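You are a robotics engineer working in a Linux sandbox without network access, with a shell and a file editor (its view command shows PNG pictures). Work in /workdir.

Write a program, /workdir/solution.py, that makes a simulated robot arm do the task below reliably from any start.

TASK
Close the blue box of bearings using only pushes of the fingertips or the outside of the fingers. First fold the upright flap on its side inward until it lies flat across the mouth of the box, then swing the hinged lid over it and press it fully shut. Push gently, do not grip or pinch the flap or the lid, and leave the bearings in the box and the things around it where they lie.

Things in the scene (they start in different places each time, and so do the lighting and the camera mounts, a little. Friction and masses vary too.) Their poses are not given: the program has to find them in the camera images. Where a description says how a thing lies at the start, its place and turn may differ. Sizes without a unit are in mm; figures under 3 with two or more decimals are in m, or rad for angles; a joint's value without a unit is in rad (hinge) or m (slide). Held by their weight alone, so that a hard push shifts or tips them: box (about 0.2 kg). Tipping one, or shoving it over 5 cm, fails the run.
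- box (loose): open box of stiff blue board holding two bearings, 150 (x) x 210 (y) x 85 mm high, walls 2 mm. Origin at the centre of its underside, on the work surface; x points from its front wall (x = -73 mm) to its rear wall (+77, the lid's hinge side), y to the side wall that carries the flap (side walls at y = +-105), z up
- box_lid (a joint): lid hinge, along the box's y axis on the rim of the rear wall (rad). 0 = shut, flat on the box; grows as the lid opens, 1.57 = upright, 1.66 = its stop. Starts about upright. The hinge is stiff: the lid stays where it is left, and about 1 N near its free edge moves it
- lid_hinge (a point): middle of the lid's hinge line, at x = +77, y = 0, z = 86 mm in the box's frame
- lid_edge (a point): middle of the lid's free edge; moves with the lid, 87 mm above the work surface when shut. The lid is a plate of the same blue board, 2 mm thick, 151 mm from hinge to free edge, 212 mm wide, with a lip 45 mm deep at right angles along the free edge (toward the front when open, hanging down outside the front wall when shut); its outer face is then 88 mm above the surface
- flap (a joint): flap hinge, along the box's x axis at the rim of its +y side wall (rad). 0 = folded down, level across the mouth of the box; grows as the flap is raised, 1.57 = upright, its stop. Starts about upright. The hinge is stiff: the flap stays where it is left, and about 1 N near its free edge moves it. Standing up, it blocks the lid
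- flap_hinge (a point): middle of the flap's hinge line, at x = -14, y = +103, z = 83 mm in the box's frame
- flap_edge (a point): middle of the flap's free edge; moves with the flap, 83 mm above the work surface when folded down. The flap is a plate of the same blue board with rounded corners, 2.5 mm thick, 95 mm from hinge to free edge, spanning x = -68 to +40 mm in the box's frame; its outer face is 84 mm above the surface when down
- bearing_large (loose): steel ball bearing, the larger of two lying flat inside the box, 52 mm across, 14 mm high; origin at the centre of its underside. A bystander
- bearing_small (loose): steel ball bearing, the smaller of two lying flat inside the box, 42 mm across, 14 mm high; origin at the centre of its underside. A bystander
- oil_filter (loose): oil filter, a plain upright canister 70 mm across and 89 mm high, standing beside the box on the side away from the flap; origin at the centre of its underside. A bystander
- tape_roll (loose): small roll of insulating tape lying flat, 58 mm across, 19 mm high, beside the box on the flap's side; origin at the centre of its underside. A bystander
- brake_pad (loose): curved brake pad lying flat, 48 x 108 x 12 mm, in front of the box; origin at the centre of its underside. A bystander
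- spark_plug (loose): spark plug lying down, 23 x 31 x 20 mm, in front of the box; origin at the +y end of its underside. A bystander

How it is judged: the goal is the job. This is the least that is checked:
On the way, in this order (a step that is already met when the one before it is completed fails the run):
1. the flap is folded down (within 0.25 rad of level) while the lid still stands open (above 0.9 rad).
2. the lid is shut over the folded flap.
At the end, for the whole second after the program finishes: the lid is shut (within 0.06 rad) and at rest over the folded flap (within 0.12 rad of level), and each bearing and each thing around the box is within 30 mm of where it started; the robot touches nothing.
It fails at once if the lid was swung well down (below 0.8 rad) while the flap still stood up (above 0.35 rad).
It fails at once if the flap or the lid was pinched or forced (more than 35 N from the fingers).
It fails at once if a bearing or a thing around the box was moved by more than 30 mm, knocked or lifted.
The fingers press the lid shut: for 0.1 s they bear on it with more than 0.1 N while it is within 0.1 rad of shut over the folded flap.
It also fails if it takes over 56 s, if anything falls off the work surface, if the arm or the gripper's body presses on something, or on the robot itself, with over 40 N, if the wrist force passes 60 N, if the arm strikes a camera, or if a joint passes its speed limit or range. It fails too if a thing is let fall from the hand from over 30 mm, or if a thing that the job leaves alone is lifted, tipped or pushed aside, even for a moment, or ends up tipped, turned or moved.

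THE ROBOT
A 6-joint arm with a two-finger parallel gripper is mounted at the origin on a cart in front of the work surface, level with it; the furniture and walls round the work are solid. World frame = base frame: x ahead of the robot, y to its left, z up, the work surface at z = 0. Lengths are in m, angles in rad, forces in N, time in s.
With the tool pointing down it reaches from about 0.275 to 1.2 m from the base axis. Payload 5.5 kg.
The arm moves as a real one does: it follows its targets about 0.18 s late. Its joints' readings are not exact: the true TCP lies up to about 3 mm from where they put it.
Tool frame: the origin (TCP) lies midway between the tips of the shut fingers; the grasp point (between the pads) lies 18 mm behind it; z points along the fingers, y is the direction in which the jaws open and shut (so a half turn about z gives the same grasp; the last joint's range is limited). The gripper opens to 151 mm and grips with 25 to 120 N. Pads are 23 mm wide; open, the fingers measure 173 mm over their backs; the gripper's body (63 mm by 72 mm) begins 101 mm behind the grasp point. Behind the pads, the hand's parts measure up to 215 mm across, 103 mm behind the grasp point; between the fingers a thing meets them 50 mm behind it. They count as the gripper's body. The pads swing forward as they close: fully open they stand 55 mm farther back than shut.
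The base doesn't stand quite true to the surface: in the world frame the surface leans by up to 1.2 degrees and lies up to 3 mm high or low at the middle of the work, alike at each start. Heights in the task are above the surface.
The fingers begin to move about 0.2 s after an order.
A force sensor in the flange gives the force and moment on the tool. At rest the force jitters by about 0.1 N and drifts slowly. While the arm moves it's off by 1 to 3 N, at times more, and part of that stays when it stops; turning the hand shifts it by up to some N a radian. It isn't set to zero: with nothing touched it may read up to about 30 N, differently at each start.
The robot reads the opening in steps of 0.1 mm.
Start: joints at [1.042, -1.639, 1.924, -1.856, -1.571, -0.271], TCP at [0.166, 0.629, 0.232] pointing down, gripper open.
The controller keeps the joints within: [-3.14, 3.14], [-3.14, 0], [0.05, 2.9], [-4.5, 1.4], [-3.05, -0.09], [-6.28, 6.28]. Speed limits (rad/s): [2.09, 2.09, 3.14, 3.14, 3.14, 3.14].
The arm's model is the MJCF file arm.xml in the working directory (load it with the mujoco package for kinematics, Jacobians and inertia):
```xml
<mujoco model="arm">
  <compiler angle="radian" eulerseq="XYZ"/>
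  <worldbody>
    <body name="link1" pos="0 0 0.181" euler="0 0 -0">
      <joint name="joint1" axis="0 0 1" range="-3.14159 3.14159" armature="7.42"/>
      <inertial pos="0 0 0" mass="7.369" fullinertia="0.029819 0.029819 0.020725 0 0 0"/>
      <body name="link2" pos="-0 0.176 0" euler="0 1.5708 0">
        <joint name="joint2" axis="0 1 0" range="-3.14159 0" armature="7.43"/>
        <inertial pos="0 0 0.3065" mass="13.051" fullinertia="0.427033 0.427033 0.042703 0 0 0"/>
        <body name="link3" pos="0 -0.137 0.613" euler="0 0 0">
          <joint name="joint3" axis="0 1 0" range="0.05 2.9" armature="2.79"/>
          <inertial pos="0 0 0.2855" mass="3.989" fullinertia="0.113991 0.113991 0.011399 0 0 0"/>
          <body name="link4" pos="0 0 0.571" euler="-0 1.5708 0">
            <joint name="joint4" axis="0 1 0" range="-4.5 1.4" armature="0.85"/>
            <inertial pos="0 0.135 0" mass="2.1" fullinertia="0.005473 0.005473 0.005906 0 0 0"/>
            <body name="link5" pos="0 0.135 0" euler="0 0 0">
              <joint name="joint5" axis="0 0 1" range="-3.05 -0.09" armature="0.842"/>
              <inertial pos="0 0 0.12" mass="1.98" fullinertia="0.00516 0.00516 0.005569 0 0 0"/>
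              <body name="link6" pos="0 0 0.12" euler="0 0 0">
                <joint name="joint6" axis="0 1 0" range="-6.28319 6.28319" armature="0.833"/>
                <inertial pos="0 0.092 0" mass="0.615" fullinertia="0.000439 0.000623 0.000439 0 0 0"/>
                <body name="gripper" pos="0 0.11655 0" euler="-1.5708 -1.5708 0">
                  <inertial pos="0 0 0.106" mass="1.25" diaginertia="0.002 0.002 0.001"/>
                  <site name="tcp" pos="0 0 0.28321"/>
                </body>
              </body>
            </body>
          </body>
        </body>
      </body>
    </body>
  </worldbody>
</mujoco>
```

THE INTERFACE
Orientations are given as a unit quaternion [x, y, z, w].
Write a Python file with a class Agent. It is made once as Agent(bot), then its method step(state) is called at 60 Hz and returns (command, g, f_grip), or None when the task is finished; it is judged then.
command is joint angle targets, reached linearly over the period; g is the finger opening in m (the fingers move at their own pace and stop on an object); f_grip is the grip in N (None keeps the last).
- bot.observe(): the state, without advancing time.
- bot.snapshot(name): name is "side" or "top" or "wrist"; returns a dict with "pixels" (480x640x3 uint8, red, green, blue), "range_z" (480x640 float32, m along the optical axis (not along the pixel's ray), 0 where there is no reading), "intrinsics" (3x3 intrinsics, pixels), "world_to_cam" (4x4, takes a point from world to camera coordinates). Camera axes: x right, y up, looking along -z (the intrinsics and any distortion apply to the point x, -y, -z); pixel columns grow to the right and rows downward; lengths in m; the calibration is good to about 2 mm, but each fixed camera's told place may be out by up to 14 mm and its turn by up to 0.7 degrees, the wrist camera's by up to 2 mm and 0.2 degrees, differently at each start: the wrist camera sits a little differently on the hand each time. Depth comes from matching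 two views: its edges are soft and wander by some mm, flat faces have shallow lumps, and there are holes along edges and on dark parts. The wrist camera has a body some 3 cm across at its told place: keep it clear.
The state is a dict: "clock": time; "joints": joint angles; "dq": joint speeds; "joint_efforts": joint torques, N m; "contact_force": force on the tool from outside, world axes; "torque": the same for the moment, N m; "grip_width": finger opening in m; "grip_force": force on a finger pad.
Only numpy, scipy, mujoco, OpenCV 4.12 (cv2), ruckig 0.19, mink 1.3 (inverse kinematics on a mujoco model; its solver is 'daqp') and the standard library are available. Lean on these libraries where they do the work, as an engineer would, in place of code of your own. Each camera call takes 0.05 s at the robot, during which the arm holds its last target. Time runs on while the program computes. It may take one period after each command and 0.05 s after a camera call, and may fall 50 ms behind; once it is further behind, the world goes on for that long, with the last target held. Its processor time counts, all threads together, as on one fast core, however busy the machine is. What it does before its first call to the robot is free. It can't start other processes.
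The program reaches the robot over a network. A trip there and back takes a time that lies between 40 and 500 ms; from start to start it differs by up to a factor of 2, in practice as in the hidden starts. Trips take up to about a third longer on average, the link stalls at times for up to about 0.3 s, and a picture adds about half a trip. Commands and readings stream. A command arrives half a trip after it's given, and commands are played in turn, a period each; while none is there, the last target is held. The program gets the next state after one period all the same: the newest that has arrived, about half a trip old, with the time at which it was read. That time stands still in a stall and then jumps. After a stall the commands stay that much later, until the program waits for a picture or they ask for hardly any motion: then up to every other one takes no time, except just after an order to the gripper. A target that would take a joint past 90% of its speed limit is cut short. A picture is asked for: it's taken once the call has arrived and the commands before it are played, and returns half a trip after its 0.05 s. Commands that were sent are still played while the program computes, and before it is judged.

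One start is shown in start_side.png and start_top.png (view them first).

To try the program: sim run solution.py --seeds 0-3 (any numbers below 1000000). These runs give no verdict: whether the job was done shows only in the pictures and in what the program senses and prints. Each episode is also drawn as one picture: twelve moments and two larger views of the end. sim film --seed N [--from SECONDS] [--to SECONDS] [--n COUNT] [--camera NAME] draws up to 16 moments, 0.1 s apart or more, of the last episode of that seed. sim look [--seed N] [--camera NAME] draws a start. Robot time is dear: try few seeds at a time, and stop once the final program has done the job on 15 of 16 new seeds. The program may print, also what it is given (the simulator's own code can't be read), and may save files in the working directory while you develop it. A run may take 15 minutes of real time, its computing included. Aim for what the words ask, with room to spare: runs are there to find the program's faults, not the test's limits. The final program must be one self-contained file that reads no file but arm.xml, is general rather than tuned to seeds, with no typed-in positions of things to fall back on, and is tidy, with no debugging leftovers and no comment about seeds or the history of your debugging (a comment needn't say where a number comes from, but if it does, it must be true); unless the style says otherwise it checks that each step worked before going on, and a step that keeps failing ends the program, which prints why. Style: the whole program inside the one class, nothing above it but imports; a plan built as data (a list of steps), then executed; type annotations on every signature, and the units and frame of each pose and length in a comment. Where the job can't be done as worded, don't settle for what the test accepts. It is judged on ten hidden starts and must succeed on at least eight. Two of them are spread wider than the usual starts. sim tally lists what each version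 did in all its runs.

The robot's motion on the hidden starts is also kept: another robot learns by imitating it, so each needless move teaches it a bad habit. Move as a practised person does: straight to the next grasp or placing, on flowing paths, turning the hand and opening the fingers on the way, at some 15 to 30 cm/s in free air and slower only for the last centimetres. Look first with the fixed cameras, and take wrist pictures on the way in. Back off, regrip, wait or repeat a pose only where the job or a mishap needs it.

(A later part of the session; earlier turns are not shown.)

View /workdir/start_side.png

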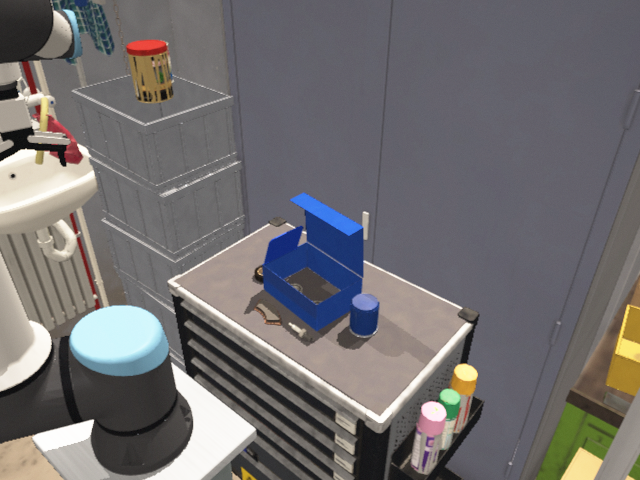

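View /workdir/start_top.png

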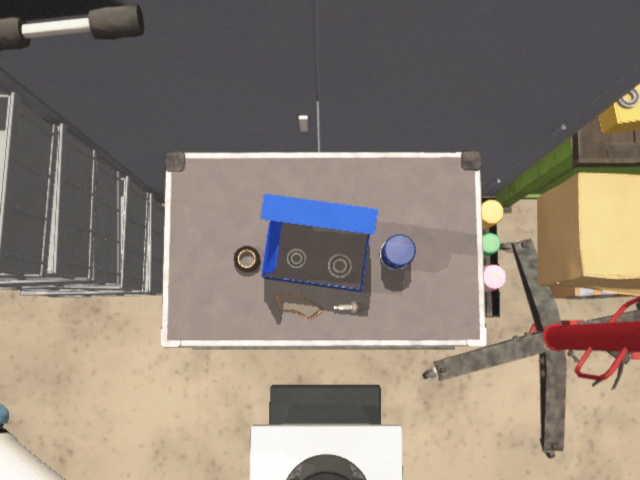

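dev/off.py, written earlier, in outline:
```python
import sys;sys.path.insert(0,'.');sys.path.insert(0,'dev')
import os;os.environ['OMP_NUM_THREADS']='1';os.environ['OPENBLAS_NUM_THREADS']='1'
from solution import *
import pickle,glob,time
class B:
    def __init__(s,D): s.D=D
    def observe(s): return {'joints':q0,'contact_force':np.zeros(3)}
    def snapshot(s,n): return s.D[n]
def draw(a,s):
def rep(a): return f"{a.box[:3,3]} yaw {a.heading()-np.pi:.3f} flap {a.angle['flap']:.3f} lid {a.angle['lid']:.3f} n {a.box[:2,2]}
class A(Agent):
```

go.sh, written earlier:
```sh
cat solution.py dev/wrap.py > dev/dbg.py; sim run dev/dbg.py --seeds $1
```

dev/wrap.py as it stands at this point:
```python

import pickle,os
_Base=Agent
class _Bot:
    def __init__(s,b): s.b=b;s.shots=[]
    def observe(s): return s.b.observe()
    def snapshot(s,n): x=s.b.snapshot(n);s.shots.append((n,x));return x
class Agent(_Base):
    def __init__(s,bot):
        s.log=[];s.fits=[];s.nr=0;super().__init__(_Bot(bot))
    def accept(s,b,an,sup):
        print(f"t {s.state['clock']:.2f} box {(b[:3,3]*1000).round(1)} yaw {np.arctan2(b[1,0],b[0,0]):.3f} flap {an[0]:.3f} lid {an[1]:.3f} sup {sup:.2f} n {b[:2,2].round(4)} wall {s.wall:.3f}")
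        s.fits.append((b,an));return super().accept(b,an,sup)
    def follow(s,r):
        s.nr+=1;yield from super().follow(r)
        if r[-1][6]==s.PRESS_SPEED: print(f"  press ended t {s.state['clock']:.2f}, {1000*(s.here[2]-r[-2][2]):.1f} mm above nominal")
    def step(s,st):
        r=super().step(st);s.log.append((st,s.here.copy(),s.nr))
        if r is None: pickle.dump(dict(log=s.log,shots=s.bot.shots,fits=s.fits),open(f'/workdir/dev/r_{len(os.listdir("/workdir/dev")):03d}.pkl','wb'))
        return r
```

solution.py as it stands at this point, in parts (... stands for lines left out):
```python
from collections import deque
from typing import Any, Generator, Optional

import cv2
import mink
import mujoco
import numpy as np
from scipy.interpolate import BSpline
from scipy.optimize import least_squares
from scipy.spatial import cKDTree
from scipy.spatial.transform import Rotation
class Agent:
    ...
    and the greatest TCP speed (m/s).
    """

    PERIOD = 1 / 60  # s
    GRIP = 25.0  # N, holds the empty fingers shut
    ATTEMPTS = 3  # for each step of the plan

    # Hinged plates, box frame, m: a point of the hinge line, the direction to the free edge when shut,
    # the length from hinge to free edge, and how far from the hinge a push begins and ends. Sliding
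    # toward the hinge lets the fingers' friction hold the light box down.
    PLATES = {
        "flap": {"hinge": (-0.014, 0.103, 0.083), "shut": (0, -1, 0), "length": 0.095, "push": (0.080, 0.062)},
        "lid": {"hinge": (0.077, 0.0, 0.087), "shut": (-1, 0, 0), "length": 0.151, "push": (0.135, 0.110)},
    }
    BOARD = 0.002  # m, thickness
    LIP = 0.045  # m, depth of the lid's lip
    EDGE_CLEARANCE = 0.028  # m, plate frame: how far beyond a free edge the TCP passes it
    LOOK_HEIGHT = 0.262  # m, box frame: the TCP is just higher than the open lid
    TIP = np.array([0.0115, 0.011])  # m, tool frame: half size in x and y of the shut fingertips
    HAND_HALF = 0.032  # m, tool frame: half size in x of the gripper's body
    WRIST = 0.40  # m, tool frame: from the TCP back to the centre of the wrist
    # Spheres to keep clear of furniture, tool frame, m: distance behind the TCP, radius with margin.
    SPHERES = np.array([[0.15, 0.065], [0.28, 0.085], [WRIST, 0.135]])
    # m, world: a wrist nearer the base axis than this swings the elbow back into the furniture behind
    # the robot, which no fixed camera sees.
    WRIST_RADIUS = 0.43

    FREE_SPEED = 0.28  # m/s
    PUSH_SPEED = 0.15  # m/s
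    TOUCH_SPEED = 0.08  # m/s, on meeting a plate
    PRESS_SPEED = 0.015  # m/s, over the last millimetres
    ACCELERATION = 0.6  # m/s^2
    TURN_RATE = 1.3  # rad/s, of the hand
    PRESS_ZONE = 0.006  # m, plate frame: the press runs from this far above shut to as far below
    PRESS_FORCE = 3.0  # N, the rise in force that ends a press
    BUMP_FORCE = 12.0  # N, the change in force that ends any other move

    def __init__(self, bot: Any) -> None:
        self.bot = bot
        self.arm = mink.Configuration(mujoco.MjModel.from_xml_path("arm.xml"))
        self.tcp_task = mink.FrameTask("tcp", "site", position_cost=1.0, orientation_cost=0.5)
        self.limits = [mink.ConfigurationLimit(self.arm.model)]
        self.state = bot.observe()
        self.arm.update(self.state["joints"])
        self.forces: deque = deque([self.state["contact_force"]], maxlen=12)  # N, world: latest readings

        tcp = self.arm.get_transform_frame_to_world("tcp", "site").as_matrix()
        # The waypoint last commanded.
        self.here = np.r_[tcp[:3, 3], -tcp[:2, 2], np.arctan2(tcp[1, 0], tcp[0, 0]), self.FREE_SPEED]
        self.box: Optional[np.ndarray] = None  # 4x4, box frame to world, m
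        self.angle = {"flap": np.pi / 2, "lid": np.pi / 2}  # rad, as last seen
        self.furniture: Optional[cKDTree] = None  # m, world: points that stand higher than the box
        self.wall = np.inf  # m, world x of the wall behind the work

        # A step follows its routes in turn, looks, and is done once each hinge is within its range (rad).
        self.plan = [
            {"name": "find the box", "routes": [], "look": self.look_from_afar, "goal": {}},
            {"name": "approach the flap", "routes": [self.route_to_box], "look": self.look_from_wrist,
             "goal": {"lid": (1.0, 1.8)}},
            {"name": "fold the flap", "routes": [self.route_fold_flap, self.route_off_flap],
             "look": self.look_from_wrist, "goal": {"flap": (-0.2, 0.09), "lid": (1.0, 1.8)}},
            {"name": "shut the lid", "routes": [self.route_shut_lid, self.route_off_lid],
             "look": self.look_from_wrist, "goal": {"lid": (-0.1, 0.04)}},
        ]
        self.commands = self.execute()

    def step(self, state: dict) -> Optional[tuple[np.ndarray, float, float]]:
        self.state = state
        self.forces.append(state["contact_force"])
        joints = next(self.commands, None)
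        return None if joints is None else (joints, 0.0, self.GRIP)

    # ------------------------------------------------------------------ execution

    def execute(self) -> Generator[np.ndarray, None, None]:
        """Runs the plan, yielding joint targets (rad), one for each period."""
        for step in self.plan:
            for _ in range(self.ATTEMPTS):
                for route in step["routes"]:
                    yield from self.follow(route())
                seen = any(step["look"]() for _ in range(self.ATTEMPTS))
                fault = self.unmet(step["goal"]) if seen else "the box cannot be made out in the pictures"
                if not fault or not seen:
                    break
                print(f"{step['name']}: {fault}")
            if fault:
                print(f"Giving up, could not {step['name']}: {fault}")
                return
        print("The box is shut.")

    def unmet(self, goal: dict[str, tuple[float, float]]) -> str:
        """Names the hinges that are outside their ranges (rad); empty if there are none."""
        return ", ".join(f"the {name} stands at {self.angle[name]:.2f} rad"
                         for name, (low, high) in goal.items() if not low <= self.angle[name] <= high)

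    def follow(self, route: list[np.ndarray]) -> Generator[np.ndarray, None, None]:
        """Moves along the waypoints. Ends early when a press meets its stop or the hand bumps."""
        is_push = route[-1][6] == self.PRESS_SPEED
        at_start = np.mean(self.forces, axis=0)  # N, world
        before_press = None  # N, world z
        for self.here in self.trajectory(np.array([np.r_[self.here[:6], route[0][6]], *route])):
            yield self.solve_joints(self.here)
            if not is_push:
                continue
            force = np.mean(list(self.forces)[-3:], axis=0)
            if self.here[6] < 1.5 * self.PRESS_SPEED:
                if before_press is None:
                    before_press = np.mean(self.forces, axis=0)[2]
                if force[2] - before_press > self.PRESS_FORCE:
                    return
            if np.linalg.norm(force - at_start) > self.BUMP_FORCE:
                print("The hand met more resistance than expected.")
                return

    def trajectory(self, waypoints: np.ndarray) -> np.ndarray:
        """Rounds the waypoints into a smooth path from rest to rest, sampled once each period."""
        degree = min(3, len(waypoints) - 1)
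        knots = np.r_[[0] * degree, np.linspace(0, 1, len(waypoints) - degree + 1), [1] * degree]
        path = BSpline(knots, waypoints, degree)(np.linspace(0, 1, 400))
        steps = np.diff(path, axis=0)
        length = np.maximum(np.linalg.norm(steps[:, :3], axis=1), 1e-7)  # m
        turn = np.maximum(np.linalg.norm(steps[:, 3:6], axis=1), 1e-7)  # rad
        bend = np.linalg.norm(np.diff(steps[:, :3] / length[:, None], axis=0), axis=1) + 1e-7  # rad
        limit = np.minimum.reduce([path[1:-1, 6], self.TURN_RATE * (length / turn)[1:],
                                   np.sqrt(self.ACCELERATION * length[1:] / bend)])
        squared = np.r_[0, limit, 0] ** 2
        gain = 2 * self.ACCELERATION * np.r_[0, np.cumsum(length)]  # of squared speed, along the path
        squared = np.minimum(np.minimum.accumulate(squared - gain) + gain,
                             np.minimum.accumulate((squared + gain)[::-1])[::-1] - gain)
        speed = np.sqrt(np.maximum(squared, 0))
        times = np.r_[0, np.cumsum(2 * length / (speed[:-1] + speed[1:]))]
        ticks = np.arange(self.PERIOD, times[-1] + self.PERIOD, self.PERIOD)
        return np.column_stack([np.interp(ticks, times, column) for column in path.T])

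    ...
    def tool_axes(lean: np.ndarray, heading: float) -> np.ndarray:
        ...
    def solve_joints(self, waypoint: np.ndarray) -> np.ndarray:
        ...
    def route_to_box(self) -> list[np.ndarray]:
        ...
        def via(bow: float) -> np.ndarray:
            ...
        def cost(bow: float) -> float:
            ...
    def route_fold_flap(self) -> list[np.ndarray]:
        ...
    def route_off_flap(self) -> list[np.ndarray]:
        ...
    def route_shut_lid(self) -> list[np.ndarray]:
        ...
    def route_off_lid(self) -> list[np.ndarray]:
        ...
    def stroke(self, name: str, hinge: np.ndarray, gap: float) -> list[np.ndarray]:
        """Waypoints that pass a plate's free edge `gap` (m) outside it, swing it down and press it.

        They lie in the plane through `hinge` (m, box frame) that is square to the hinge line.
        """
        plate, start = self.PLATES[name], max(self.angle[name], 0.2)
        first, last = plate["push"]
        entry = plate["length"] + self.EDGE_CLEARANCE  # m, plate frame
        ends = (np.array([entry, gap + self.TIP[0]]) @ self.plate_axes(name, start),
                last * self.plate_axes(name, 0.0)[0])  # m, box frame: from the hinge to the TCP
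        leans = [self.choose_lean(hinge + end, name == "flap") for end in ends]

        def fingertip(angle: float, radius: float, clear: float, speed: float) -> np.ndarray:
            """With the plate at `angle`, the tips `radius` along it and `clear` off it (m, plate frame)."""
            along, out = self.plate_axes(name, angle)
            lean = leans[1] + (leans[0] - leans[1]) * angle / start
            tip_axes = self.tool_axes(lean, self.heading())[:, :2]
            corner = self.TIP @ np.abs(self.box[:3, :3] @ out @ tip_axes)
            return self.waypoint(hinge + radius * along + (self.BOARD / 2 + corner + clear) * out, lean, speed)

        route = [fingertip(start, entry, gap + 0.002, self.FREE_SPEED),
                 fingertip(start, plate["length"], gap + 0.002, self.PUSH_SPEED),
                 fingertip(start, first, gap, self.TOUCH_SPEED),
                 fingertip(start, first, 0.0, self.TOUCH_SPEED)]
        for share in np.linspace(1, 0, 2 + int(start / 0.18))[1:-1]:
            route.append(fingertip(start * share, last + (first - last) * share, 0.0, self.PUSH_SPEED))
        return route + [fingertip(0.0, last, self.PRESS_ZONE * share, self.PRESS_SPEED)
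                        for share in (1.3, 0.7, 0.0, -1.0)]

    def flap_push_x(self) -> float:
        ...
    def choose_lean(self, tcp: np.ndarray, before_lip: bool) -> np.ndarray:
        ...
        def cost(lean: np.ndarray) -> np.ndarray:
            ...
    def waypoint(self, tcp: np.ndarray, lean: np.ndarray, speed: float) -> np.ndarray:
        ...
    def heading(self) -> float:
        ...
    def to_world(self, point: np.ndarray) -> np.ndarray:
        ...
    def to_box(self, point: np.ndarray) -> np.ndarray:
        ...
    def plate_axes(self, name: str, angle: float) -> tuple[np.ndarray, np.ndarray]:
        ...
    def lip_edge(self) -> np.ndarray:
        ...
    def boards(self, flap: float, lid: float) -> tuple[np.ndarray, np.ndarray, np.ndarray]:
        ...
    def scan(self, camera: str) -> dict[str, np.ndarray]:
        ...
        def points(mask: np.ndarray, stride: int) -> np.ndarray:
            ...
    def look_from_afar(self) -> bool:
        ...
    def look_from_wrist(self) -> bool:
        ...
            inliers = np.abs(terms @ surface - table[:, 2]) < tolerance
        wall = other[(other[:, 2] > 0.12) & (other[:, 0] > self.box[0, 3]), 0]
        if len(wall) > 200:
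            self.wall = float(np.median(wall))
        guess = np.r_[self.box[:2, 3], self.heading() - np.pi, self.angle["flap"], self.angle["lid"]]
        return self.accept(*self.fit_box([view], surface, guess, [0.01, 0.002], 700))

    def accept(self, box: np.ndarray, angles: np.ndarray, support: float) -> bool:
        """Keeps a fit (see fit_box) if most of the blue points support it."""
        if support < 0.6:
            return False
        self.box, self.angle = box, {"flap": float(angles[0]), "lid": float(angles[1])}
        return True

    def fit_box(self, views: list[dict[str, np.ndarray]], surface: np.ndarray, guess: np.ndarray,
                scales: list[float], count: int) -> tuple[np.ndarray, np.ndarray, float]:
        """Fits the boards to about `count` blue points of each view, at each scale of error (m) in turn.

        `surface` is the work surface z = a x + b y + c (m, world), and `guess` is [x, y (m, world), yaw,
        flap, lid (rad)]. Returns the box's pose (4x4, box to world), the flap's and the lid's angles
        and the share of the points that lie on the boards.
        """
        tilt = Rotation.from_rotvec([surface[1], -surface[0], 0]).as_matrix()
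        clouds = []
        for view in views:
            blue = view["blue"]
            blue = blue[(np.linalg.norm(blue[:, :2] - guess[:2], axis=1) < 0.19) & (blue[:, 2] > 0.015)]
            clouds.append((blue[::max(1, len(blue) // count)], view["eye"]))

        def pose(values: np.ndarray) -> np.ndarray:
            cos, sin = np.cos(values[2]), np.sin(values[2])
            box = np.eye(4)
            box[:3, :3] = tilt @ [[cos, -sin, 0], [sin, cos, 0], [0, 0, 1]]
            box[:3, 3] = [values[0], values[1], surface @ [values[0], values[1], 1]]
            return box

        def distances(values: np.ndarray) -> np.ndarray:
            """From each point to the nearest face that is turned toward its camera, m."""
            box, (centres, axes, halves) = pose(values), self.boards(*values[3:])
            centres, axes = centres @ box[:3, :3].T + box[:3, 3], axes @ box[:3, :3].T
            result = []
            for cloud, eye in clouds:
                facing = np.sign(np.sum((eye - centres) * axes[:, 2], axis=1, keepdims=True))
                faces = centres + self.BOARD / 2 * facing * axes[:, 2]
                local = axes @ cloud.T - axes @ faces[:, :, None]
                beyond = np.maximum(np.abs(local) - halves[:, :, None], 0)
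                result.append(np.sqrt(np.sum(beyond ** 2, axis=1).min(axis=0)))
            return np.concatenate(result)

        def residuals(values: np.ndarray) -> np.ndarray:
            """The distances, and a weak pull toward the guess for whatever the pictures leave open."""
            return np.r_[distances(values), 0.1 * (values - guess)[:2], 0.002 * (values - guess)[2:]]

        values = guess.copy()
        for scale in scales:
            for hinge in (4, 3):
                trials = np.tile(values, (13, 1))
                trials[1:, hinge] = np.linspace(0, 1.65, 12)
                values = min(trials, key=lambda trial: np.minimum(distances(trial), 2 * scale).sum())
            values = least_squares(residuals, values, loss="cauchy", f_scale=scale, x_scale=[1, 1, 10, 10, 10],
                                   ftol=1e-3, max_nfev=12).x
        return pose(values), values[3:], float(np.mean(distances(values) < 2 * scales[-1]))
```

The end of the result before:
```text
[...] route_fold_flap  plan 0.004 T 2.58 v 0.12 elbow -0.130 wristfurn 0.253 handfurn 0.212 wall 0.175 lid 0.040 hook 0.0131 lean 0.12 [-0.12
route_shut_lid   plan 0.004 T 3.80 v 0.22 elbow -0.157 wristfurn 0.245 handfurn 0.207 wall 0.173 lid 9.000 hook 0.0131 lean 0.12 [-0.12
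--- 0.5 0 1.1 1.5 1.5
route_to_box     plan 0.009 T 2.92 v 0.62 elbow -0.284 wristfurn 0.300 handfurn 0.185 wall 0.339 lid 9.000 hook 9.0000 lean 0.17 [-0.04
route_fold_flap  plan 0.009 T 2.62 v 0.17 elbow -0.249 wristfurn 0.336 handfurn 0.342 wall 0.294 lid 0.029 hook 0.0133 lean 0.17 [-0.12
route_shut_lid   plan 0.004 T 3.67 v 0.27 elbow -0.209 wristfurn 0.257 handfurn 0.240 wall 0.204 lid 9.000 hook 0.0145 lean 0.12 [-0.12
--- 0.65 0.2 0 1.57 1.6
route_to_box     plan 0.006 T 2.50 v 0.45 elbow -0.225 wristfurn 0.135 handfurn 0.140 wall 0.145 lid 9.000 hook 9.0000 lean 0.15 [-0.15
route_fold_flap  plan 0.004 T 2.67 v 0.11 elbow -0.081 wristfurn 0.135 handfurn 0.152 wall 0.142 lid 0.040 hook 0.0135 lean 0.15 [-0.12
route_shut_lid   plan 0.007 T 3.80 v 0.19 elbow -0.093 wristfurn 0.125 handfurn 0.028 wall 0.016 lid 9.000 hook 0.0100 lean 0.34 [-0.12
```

```bash
cd /workdir; cat > dev/pl.py <<'E'
from off import *
m=mujoco.MjModel.from_xml_path('arm.xml');d=mujoco.MjData(m)
def tcp(q): d.qpos[:]=q;mujoco.mj_kinematics(m,d);return d.site_xpos[0].copy()
rows=[];ims=[]
for f in sorted(glob.glob('dev/r_*pkl'))[-int(sys.argv[1]):]:
    D=pickle.load(open(f,'rb'));L=D['log'];t=np.array([l[0]['clock'] for l in L]);F=np.array([l[0]['contact_force'] for l in L]);F-=F[0]
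    B=D['fits'][1][0];F=F@B[:3,:3];P=np.array([tcp(l[0]['joints']) for l in L]);C=np.array([l[1][:3] for l in L])
    im=np.full((330,1920,3),255,'u1');X=t*125
    for v in range(-5,25,5): cv2.line(im,(0,250-v*10),(1920,250-v*10),(210,210,210))
    for v in range(16): cv2.line(im,(v*125,0),(v*125,330),(210,210,210))
    def pl(y,c): cv2.polylines(im,[np.c_[X,250-y*10].astype(np.int32)],False,c,1,cv2.LINE_AA)
    for i,c in enumerate(((0,0,255),(0,160,0),(255,0,0))): pl(F[:,i],c)
    pl((P[:,2]-B[2,3]-.085)*500,(0,0,0));pl((C[:,2]-B[2,3]-.085)*500,(150,150,150))
    v=np.linalg.norm(P[6:]-P[:-6],axis=1)/np.maximum(t[6:]-t[:-6],.05);pl(np.r_[0,0,0,v,0,0,0]*50,(200,0,200))
    rows.append(im)
    a=A(globals()['A'].__mro__ and type('b',(),{'observe':lambda s:{'joints':q0,'contact_force':0}})());r=[]
    for (b,an),(n,s) in list(zip(D['fits'][1:],D['shots'][2:]))[:3]:
        a.box=b;a.angle={'flap':an[0],'lid':an[1]};r.append(draw(a,s))
    rows.append(np.hstack(r+[r[0]*0]*(3-len(r))))
cv2.imwrite('dev/a.png',np.vstack(rows))
E
sh dev/go.sh 1-2; python dev/pl.py 2
```

View /workdir/dev/a.png

```text
seed 1: ran (16.37 s)
  peaks (forces smoothed over 0.04 s; joint_speed as a share of its limit): {'wrist_N': 21.29, 'joint_speed': 0.57}
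  printed:
    t 0.00 box [549.   28.6   0. ] yaw 0.723 flap 1.497 lid 1.503 sup 0.98 n [0. 0.] wall inf
    t 2.87 box [559.7  23.5   0.9] yaw 0.740 flap 1.305 lid 1.520 sup 0.94 n [-0.0067 -0.0036] wall 0.792
      press ended t 5.64, -6.0 mm above nominal
    t 6.78 box [5.597e+02 2.320e+01 2.000e-01] yaw 0.745 flap -0.039 lid 1.520 sup 0.94 n [-0.0052 -0.0042] wall 0.791
      press ended t 10.58, -6.0 mm above nominal
    t 11.37 box [ 5.773e+02 -2.200e+00  2.000e-01] yaw 0.750 flap -0.039 lid -0.151 sup 0.61 n [-0.0046 -0.0043] wall 0.791
    shut the lid: the lid stands at -0.15 rad
      press ended t 13.85, -6.0 mm above nominal
    t 14.63 box [ 5.792e+02 -3.800e+00  1.000e-01] yaw 0.750 flap -0.039 lid -0.127 sup 0.59 n [-0.0044 -0.0044] wall 0.791
    t 14.63 box [ 5.788e+02 -3.300e+00  1.000e-01] yaw 0.750 flap -0.039 lid -0.111 sup 0.60 n [-0.0049 -0.0045] wall 0.791
    t 14.63 box [ 5.79e+02 -4.00e+00  1.00e-01] yaw 0.746 flap -0.039 lid -0.130 sup 0.58 n [-0.0045 -0.0043] wall 0.791
    Giving up, could not shut the lid: the box cannot be made out in the pictures
seed 2: ran (13.91 s)
  peaks (forces smoothed over 0.04 s; joint_speed as a share of its limit): {'wrist_N': 32.79, 'joint_speed': 0.32}
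  printed:
    t 0.00 box [613.2   8.6   0. ] yaw -0.525 flap 1.471 lid 1.670 sup 0.95 n [0. 0.] wall inf
    t 3.41 box [611.2  -7.5  -0.7] yaw -0.539 flap 1.420 lid 1.602 sup 0.94 n [-0.0072 -0.0026] wall 0.792
      press ended t 6.22, -6.0 mm above nominal
    t 7.36 box [611.2  -8.1  -1.1] yaw -0.536 flap -0.036 lid 1.599 sup 0.93 n [-0.0051 -0.0034] wall 0.792
      press ended t 11.47, -6.0 mm above nominal
    t 12.27 box [593.9 -30.1  -0.9] yaw -0.546 flap -0.036 lid -0.088 sup 0.69 n [-0.0052 -0.003 ] wall 0.792
    The box is shut.
seed 1 drawn, picture: /workdir/pics/film_11_1.png
seed 2 drawn, picture: /workdir/pics/film_11_2.png
2 run
```

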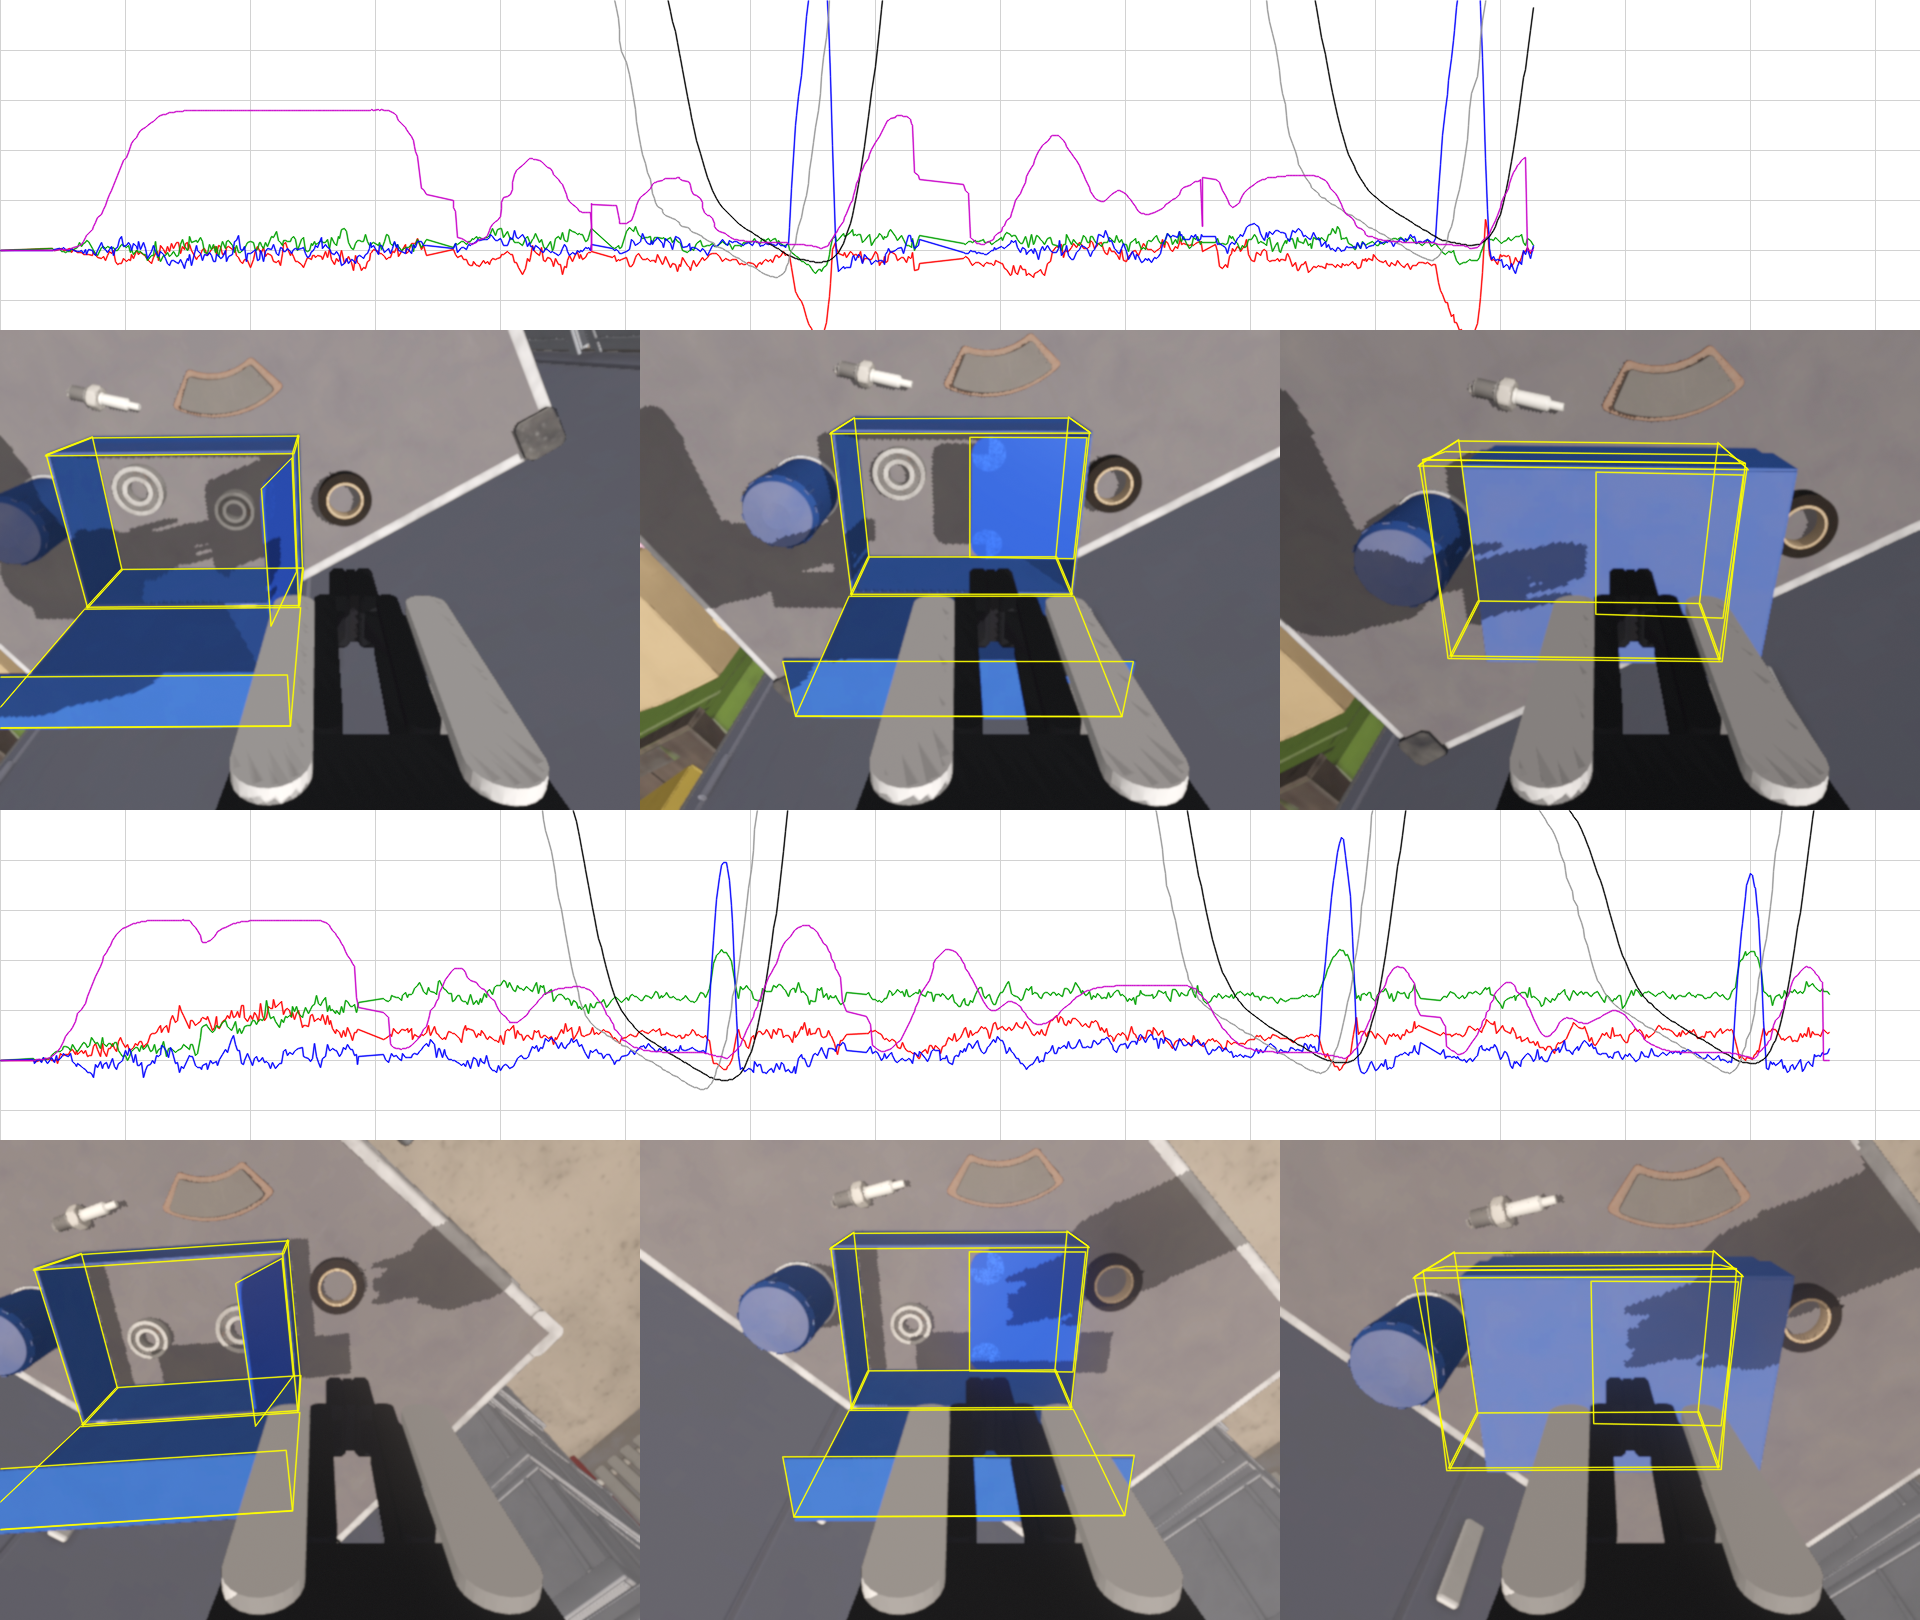

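```bash
cd /workdir; cat > dev/e4.py <<'E'
from off import *
m=mujoco.MjModel.from_xml_path('arm.xml');d=mujoco.MjData(m)
def tcp(q): d.qpos[:]=q;mujoco.mj_kinematics(m,d);return d.site_xpos[0].copy()
for f in sorted(glob.glob('dev/r_*pkl')):
    D=pickle.load(open(f,'rb'));L=D['log'];B=D['fits'][2][0];print(f)
    for nr in(2,4):
        e=max(i for i,l in enumerate(L) if l[2]==nr);F0=L[e-15][0]['contact_force'][2]
        for l in L[e-8:e+26:2]:
            z=lambda p:((p-B[:3,3])@B[:3,2])*1000
            print(nr,f"{l[0]['clock']:.2f} cmd {z(l[1][:3]):.2f} meas {z(tcp(l[0]['joints'])):.2f} F {l[0]['contact_force'][2]-F0:.1f}")
    s=D['shots'][4][1];h=cv2.cvtColor(s['pixels'],cv2.COLOR_RGB2HSV);print(h[160:220:20,240:480:60].reshape(-1,3).T)
for l in open('dev/looks.txt'):
    h=cv2.cvtColor(cv2.imread(l.split()[-1]),cv2.COLOR_BGR2HSV)[130:340,200:470];k=cv2.erode(((h[...,1]>70)&(h[...,2]>150)&(h[...,0]>100)&(h[...,0]<125)).astype('u1'),np.ones((5,5)))>0
    n,lab,st,_=cv2.connectedComponentsWithStats(k.astype('u1'));print(np.percentile(h[lab==1+st[1:,4].argmax()][:,1],[5,50]),end='')
E
python dev/e4.py
```

```text
dev/r_026.pkl
2 6.08 cmd 80.97 meas 87.61 F -0.3
2 6.11 cmd 80.47 meas 87.22 F -0.2
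2 6.15 cmd 80.15 meas 86.58 F -0.2
2 6.18 cmd 79.90 meas 86.07 F -0.1
2 6.22 cmd 79.76 meas 85.56 F -0.1
2 6.24 cmd 80.10 meas 85.18 F -0.2
2 6.28 cmd 81.09 meas 84.56 F -0.5
2 6.31 cmd 82.76 meas 84.18 F 0.0
2 6.33 cmd 85.09 meas 83.84 F 5.4
2 6.38 cmd 88.09 meas 83.50 F 12.8
2 6.41 cmd 91.76 meas 83.32 F 16.8
2 6.45 cmd 96.09 meas 83.11 F 22.6
2 6.47 cmd 101.08 meas 82.99 F 25.0
2 6.51 cmd 106.74 meas 82.86 F 28.5
2 6.55 cmd 113.06 meas 82.77 F 30.7
2 6.58 cmd 120.04 meas 82.80 F 29.7
2 6.61 cmd 127.68 meas 82.93 F 25.7
4 11.33 cmd 84.57 meas 90.40 F -0.4
4 11.37 cmd 84.09 meas 89.90 F -0.2
4 11.40 cmd 83.84 meas 89.39 F -0.1
4 11.42 cmd 83.59 meas 89.14 F -0.0
4 11.47 cmd 83.41 meas 88.39 F -0.4
4 11.48 cmd 83.75 meas 88.14 F 0.0
4 11.53 cmd 84.74 meas 87.61 F 7.4
4 11.57 cmd 86.41 meas 87.30 F 13.0
4 11.59 cmd 88.74 meas 87.16 F 15.8
4 11.62 cmd 91.74 meas 86.96 F 19.8
4 11.65 cmd 95.41 meas 86.82 F 23.1
4 11.69 cmd 99.74 meas 86.63 F 27.3
4 11.72 cmd 104.74 meas 86.50 F 30.4
4 11.75 cmd 110.41 meas 86.43 F 31.7
4 11.78 cmd 116.74 meas 86.41 F 32.2
4 11.83 cmd 123.74 meas 86.64 F 25.8
4 11.86 cmd 131.31 meas 86.97 F 18.2
[[113 113 113 113 113 112 113 113 112 113 112 112]
 [113 110 108 109 111 118 112 109 121 115 117 110]
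 [190 190 189 191 189 192 191 190 191 191 192 190]]
dev/r_027.pkl
2 5.48 cmd 81.34 meas 85.34 F 0.2
2 5.53 cmd 80.84 meas 84.72 F 0.5
2 5.56 cmd 80.43 meas 84.22 F 0.4
2 5.59 cmd 80.18 meas 83.72 F 0.2
2 5.62 cmd 79.95 meas 83.21 F 0.2
2 5.66 cmd 80.29 meas 82.71 F 1.4
2 5.69 cmd 81.29 meas 82.33 F 8.3
2 5.72 cmd 82.95 meas 82.07 F 14.0
2 5.76 cmd 85.28 meas 81.92 F 17.5
2 5.79 cmd 88.28 meas 81.85 F 19.1
2 5.82 cmd 91.95 meas 81.87 F 18.4
2 5.85 cmd 96.28 meas 82.01 F 14.7
2 5.89 cmd 101.27 meas 82.51 F 3.7
2 5.92 cmd 106.93 meas 83.24 F -1.7
2 5.96 cmd 113.25 meas 84.48 F -1.9
2 5.99 cmd 120.23 meas 86.43 F -1.6
2 6.03 cmd 127.86 meas 89.09 F -1.9
4 10.43 cmd 84.51 meas 88.34 F 0.6
4 10.47 cmd 84.01 meas 87.84 F 0.1
4 10.50 cmd 83.76 meas 87.34 F 0.3
4 10.53 cmd 83.51 meas 86.83 F -0.2
4 10.57 cmd 83.31 meas 86.34 F 2.5
4 10.60 cmd 83.65 meas 85.98 F 8.9
4 10.63 cmd 84.64 meas 85.74 F 13.1
4 10.67 cmd 86.31 meas 85.56 F 17.0
4 10.70 cmd 88.64 meas 85.43 F 19.8
4 10.73 cmd 91.64 meas 85.35 F 21.2
4 10.77 cmd 95.31 meas 85.39 F 19.4
4 10.80 cmd 99.64 meas 85.57 F 15.3
4 10.82 cmd 104.64 meas 85.89 F 9.0
4 10.87 cmd 110.31 meas 86.78 F -1.4
4 10.89 cmd 116.64 meas 87.58 F -2.2
4 10.93 cmd 123.64 meas 89.84 F -2.1
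4 10.97 cmd 131.21 meas 92.46 F -1.3
[[113 113 113 114 113 112 113 114 112 113 113 114]
 [103 101 102 108 101 107 105 110 111 105 115 113]
 [196 195 172 127 196 197 179 128 198 197 133 129]]
[171. 174.][175. 177.][174. 177.][170. 173.][173. 176.][160. 163.][ 83. 175.][162. 165.][175. 178.][172. 175.][175. 178.][167. 170.][169. 171.][172. 175.][173. 176.][162. 166.][174. 176.][177. 180.][177. 179.][174. 177.][174. 177.][174. 176.][180. 182.][176. 178.]
```

```bash
cd /workdir; python - <<'E'
s=open('solution.py').read()
def between(a,b,new):
    global s
    i=s.index(a);j=s.index(b,i);s=s[:i]+new+s[j:]
def rep(a,b):
    global s
    assert a in s,a
    s=s.replace(a,b)
between('    FREE_SPEED =','    def __init__','''    FREE_SPEED = 0.28  # m/s
    PUSH_SPEED = 0.15  # m/s
    TOUCH_SPEED = 0.08  # m/s, on meeting a plate
    LANDING_SPEED = 0.03  # m/s, over the last centimetre of a push
    ACCELERATION = 0.6  # m/s^2
    TURN_RATE = 1.3  # rad/s, of the hand
    BUMP_FORCE = 12.0  # N, the change in force that breaks off a push

    # The shut lid is stiff and the arm answers late, so the press creeps and never leads the arm by much.
    PRESS_SPEED = 0.004  # m/s
    PRESS_LEAD = 0.0015  # m, from the measured TCP to its target
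    PRESS_FORCE = 2.5  # N, the rise in force that shows the lid is on its stop
    PRESS_TIME = 2.5  # s, at most

''')
between('        # A step follows its routes','        self.commands','''        self.free_force = self.forces[0]  # N, world: the reading with nothing touched
        self.bumped = False  # whether the last push was broken off

        # A step makes its moves in turn, looks, and is done if each hinge is within its range (rad).
        self.plan = [
            {"name": "find the box",
             "moves": [],
             "look": self.look_from_afar, "goal": {}},
            {"name": "approach the flap",
             "moves": [partial(self.move, self.route_to_box)],
             "look": self.look_from_wrist, "goal": {"lid": (1.0, 1.8)}},
            {"name": "fold the flap",
             "moves": [partial(self.push, self.route_fold_flap), partial(self.move, self.route_off_flap)],
             "look": self.look_from_wrist, "goal": {"flap": (-0.1, 0.09), "lid": (1.0, 1.8)}},
            {"name": "shut the lid",
             "moves": [partial(self.push, self.route_shut_lid), self.press, partial(self.move, self.route_off_lid)],
             "look": self.look_from_wrist, "goal": {"lid": (-0.1, 0.04)}},
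        ]
''')
rep("        self.wall = np.inf  # m, world x of the wall behind the work\n\n","        self.wall = np.inf  # m, world x of the wall behind the work\n")
rep("from typing import Any, Generator, Optional","from functools import partial\nfrom typing import Any, Callable, Iterator, Optional")
rep("Generator[np.ndarray, None, None]","Iterator[np.ndarray]")
rep('''                for route in step["routes"]:
                    yield from self.follow(route())
''','''                for move in step["moves"]:
                    yield from move()
''')
rep('''        self.limits =''','''        self.sensed = mink.Configuration(self.arm.model)
        self.limits =''')
between('    def follow','    def trajectory','''    def move(self, route: Callable[[], list[np.ndarray]]) -> Iterator[np.ndarray]:
        """Follows a route's waypoints."""
        waypoints = route()
        for self.here in self.trajectory(np.array([np.r_[self.here[:6], waypoints[0][6]], *waypoints])):
            yield self.solve_joints(self.here)

    def push(self, route: Callable[[], list[np.ndarray]]) -> Iterator[np.ndarray]:
        """Follows a route and lets the arm arrive at its end, unless the hand bumps into something."""
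        self.free_force, self.bumped = self.force(12), False
        for joints in self.move(route):
            yield joints
            if np.linalg.norm(self.force(3) - self.free_force) > self.BUMP_FORCE:
                print("The hand met more resistance than expected.")
                self.bumped = True
                return
        for _ in range(round(1.0 / self.PERIOD)):
            if self.lead() < self.PRESS_LEAD:
                return
            yield self.arm.q.copy()

    def press(self) -> Iterator[np.ndarray]:
        """Creeps down until the force rises."""
        resting = min(self.force(12)[2], self.free_force[2] + 3.0)  # N, world z: the hinge's drag at most
        for _ in range(round(self.PRESS_TIME / self.PERIOD)):
            if self.bumped or self.force(2)[2] - resting > self.PRESS_FORCE:
                return
            if self.lead() < self.PRESS_LEAD:
                self.here[2] -= self.PRESS_SPEED * self.PERIOD
            yield self.solve_joints(self.here)

    def force(self, count: int) -> np.ndarray:
        """The mean of the latest `count` readings of the force on the tool (N, world)."""
        return np.mean(list(self.forces)[-count:], axis=0)

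    def lead(self) -> float:
        """How far the TCP's target lies below the measured TCP (m, world z)."""
        self.sensed.update(self.state["joints"])
        return self.sensed.get_transform_frame_to_world("tcp", "site").translation()[2] - self.here[2]

''')
rep('''        return route + [fingertip(0.0, last, self.PRESS_ZONE * share, self.PRESS_SPEED)
                        for share in (1.3, 0.7, 0.0, -1.0)]
''','''        return route + [fingertip(0.0, last, clear, self.LANDING_SPEED) for clear in (0.005, plate["short"])]
''')
rep("swing it down and press it.","and swing it down.")
rep("outside it, and","outside it and")
between('    # Hinged plates','    BOARD =','''    # Hinged plates, m. Box frame: a point of the hinge line and the direction to the free edge when shut.
    # Plate frame: the length to the free edge, how far along it a push begins and ends (sliding toward the
    # hinge lets the fingers' friction hold the light box down) and how far short of level the push stops.
    PLATES = {
        "flap": {"hinge": (-0.014, 0.103, 0.083), "shut": (0, -1, 0),
                 "length": 0.095, "push": (0.080, 0.062), "short": 0.0},
        "lid": {"hinge": (0.077, 0.0, 0.087), "shut": (-1, 0, 0),
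                "length": 0.151, "push": (0.135, 0.110), "short": 0.001},
    }
''')
between('    def scan','    def accept','''    def scan(self, camera: str, stride: int) -> tuple[np.ndarray, np.ndarray, np.ndarray]:
        """Takes a picture and keeps every `stride`-th row and column.

        Returns their points (m, world), which of them are blue, and the camera's place (m, world).
        """
        shot = self.bot.snapshot(camera)
        depth, lens, pose = shot["range_z"], shot["intrinsics"], np.linalg.inv(shot["world_to_cam"])
        blue = cv2.inRange(cv2.cvtColor(shot["pixels"], cv2.COLOR_RGB2HSV), (100, 75, 25), (125, 255, 255))
        kernel = np.ones((3, 3), np.uint8)
        smooth = cv2.morphologyEx(depth, cv2.MORPH_GRADIENT, kernel) < 0.03 * depth
        usable = smooth & (depth > 0.26)  # m: anything nearer is the hand
        rows, columns = (stride * index for index in np.nonzero(usable[::stride, ::stride]))
        rays = np.column_stack([(columns - lens[0, 2]) / lens[0, 0], (lens[1, 2] - rows) / lens[1, 1],
                                -np.ones(len(rows))])
        points = (rays * depth[rows, columns, None]) @ pose[:3, :3].T + pose[:3, 3]
        return points, cv2.erode(blue, kernel)[rows, columns] > 0, pose[:3, 3]

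    def look_from_afar(self) -> bool:
        """Finds the box and the furniture with the fixed cameras; says whether the box was seen."""
        ahead = self.here[0] + 0.18  # m, world x: the parked arm lies behind this
        scans = [self.scan(camera, 2) for camera in ("top", "side")]
        top = scans[0][0]
        self.furniture = cKDTree(top[(top[:, 0] > ahead) & (top[:, 2] > 0.27)][::4])
        views = [(points[blue & (points[:, 0] > ahead) & (points[:, 2] > 0.02) & (points[:, 2] < 0.28)], eye)
                 for points, blue, eye in scans]

        # From above, the lip of the open lid is a high blue strip; the box lies to one side of it.
        lip = views[0][0][views[0][0][:, 2] > 0.2, :2]  # m, world
        if len(lip) > 0:
            lip = lip[np.linalg.norm(lip - np.median(lip, axis=0), axis=1) < 0.15]
        if len(lip) < 40:
            return False
        middle = lip.mean(axis=0)
        across = np.linalg.eigh(np.cov(lip.T))[1][:, 0]
        views = [(points[np.linalg.norm(points[:, :2] - middle, axis=1) < 0.2], eye) for points, eye in views]
        fits = []
        for rearward in (across, -across):
            guess = np.r_[middle - 0.05 * rearward, np.arctan2(rearward[1], rearward[0]), np.pi / 2, np.pi / 2]
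            fits.append(self.fit_box(views, np.zeros(3), guess, [0.015], 300))
        return self.accept(*max(fits, key=lambda fit: fit[2]))

    def look_from_wrist(self) -> bool:
        """Measures the box, its hinges and the wall from close by; says whether the box was seen.

        Only depth is used, since glare can wash the colour out of the lid.
        """
        points, _, eye = self.scan("wrist", 3)
        local = self.to_box(points)
        table = points[(np.abs(local[:, 2]) < 0.02) & (np.linalg.norm(local, axis=1) < 0.25)]
        over_box = np.all(np.abs(local[:, :2]) < [0.11, 0.125], axis=1)
        boards = points[over_box & (local[:, 2] > 0.022) & (local[:, 2] < 0.26)]
        if len(table) < 100 or len(boards) < 300:
            return False
        terms, inliers = np.c_[table[:, :2], np.ones(len(table))], np.ones(len(table), bool)
        for tolerance in (0.008, 0.004, 0.002, 0.002):  # m
            surface = np.linalg.lstsq(terms[inliers], table[inliers, 2], rcond=None)[0]
            inliers = np.abs(terms @ surface - table[:, 2]) < tolerance
        wall = points[~over_box & (local[:, 2] > 0.12) & (points[:, 0] > self.box[0, 3]), 0]  # m, world x
        if len(wall) > 300:
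            self.wall = float(np.median(wall))
        guess = np.r_[self.box[:2, 3], self.heading() - np.pi, self.angle["flap"], self.angle["lid"]]
        return self.accept(*self.fit_box([(boards, eye)], surface, guess, [0.008, 0.002], 700))

''')
rep("most of the blue points support","most of the points support")
rep("views: list[dict[str, np.ndarray]]","views: list[tuple[np.ndarray, np.ndarray]]")
between('        """Fits the boards to about','        def pose(','''        """Fits the boards to about `count` points of each view, at each scale of error (m) in turn.

        A view is its points and its camera's place (m, world). `surface` is the work surface
        z = a x + b y + c (m, world), and `guess` is [x, y (m, world), yaw, flap, lid (rad)]. Returns the
        box's pose (4x4, box to world), the flap's and the lid's angles (rad) and the share of the points
        that lie on the boards.
        """
        tilt = Rotation.from_rotvec([surface[1], -surface[0], 0]).as_matrix()
        clouds = [(points[::max(1, len(points) // count)], eye) for points, eye in views]

''')
open('solution.py','w').write(s)
w=open('dev/wrap.py').read()
i=w.index('    def follow');j=w.index('    def step')
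w=w[:i]+'''    def move(s,r):
        s.nr+=1;yield from super().move(r)
    def press(s):
        t=s.state['clock'];yield from super().press()
        print(f"  press took {s.state['clock']-t:.2f}, TCP z {1000*(s.to_box(s.here[:3])[2]+s.lead()):.1f}")
'''+w[j:]
w=w.replace("{(b[:3,3]*1000).round(1)}","{(b[:3,3]*1000).round(1).tolist()}")
open('dev/wrap.py','w').write(w)
E
sed -i 's/a.follow(R)/a.move(lambda:R)/' dev/kin.py
cat > dev/re.py <<'E'
E
rm dev/re.py; cat > dev/replay.py <<'E'
from off import *
class S(B):
    def snapshot(s,n): return s.D.pop(0)[1]
for f in sorted(glob.glob('dev/r_*pkl'))[-int(sys.argv[1]):]:
    a=A(S(pickle.load(open(f,'rb'))['shots']));print(f,a.look_from_afar(),round(a.sup,2),rep(a))
    while a.bot.D: t=time.time();print('  ',a.look_from_wrist(),round(time.time()-t,3),round(a.sup,2),rep(a))
E
python dev/replay.py 2; python dev/off.py
```

```text
dev/r_026.pkl True 0.87 [0.6113 0.0041 0.    ] yaw -0.519 flap 1.542 lid 1.664 n [0. 0.] wall inf
   True 0.049 1.0 [ 0.6113 -0.0075 -0.0006] yaw -0.537 flap 1.421 lid 1.600 n [-0.0076 -0.0022] wall 0.7919
   True 0.042 1.0 [ 0.6114 -0.0081 -0.001 ] yaw -0.538 flap -0.035 lid 1.598 n [-0.0051 -0.0033] wall 0.7917
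   True 0.052 1.0 [ 0.6101 -0.0057 -0.0007] yaw -0.538 flap 0.025 lid -0.018 n [-0.0054 -0.0029] wall 0.7917
dev/r_027.pkl True 0.98 [0.5485 0.029  0.    ] yaw 0.735 flap 1.481 lid 1.504 n [0. 0.] wall inf
   True 0.072 1.0 [0.5597 0.0235 0.001 ] yaw 0.741 flap 1.307 lid 1.520 n [-0.0068 -0.0034] wall 0.7919
   True 0.059 1.0 [0.5596 0.0232 0.0003] yaw 0.746 flap -0.038 lid 1.522 n [-0.0054 -0.0044] wall 0.7910
   True 0.068 1.0 [0.5565 0.0228 0.0002] yaw 0.745 flap 0.031 lid -0.021 n [-0.0046 -0.0042] wall 0.7910
   True 0.088 1.0 [0.5572 0.0214 0.0001] yaw 0.740 flap 0.017 lid -0.019 n [-0.0044 -0.0046] wall 0.7909
   True 0.064 1.0 [0.5573 0.0218 0.0001] yaw 0.745 flap 0.018 lid -0.019 n [-0.0049 -0.0045] wall 0.7909
   True 0.061 1.0 [0.5579 0.0213 0.0001] yaw 0.744 flap 0.024 lid -0.019 n [-0.0045 -0.0044] wall 0.7909
True 0.078 0.9214659685863874 [ 0.6253 -0.1335  0.    ] yaw 0.103 flap 1.327 lid 1.518 n [0. 0.] wall inf
True 0.075 0.9774774774774775 [0.5485 0.029  0.    ] yaw 0.735 flap 1.481 lid 1.504 n [0. 0.] wall inf
True 0.084 0.867564534231201 [0.6113 0.0041 0.    ] yaw -0.519 flap 1.542 lid 1.664 n [0. 0.] wall inf
True 0.085 0.900974025974026 [ 0.5896 -0.0388  0.    ] yaw -0.816 flap 1.475 lid 1.606 n [0. 0.] wall inf
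True 0.079 0.9178532311062432 [ 0.5382 -0.0256  0.    ] yaw -0.573 flap 1.210 lid 1.440 n [0. 0.] wall inf
True 0.085 0.8811728395061729 [ 0.576  -0.0575  0.    ] yaw -0.319 flap 1.540 lid 1.329 n [0. 0.] wall inf
True 0.075 0.867564534231201 [0.6113 0.0041 0.    ] yaw -0.519 flap 1.542 lid 1.664 n [0. 0.] wall inf
 w True 0.045 1.0 [ 0.6112 -0.0074 -0.0005] yaw -0.537 flap 1.417 lid 1.601 n [-0.0065 -0.0032] wall 0.7915
 w True 0.036 0.9976878612716763 [ 0.6112 -0.0075 -0.0008] yaw -0.536 flap 1.417 lid 1.601 n [-0.0059 -0.0031] wall 0.7913
```

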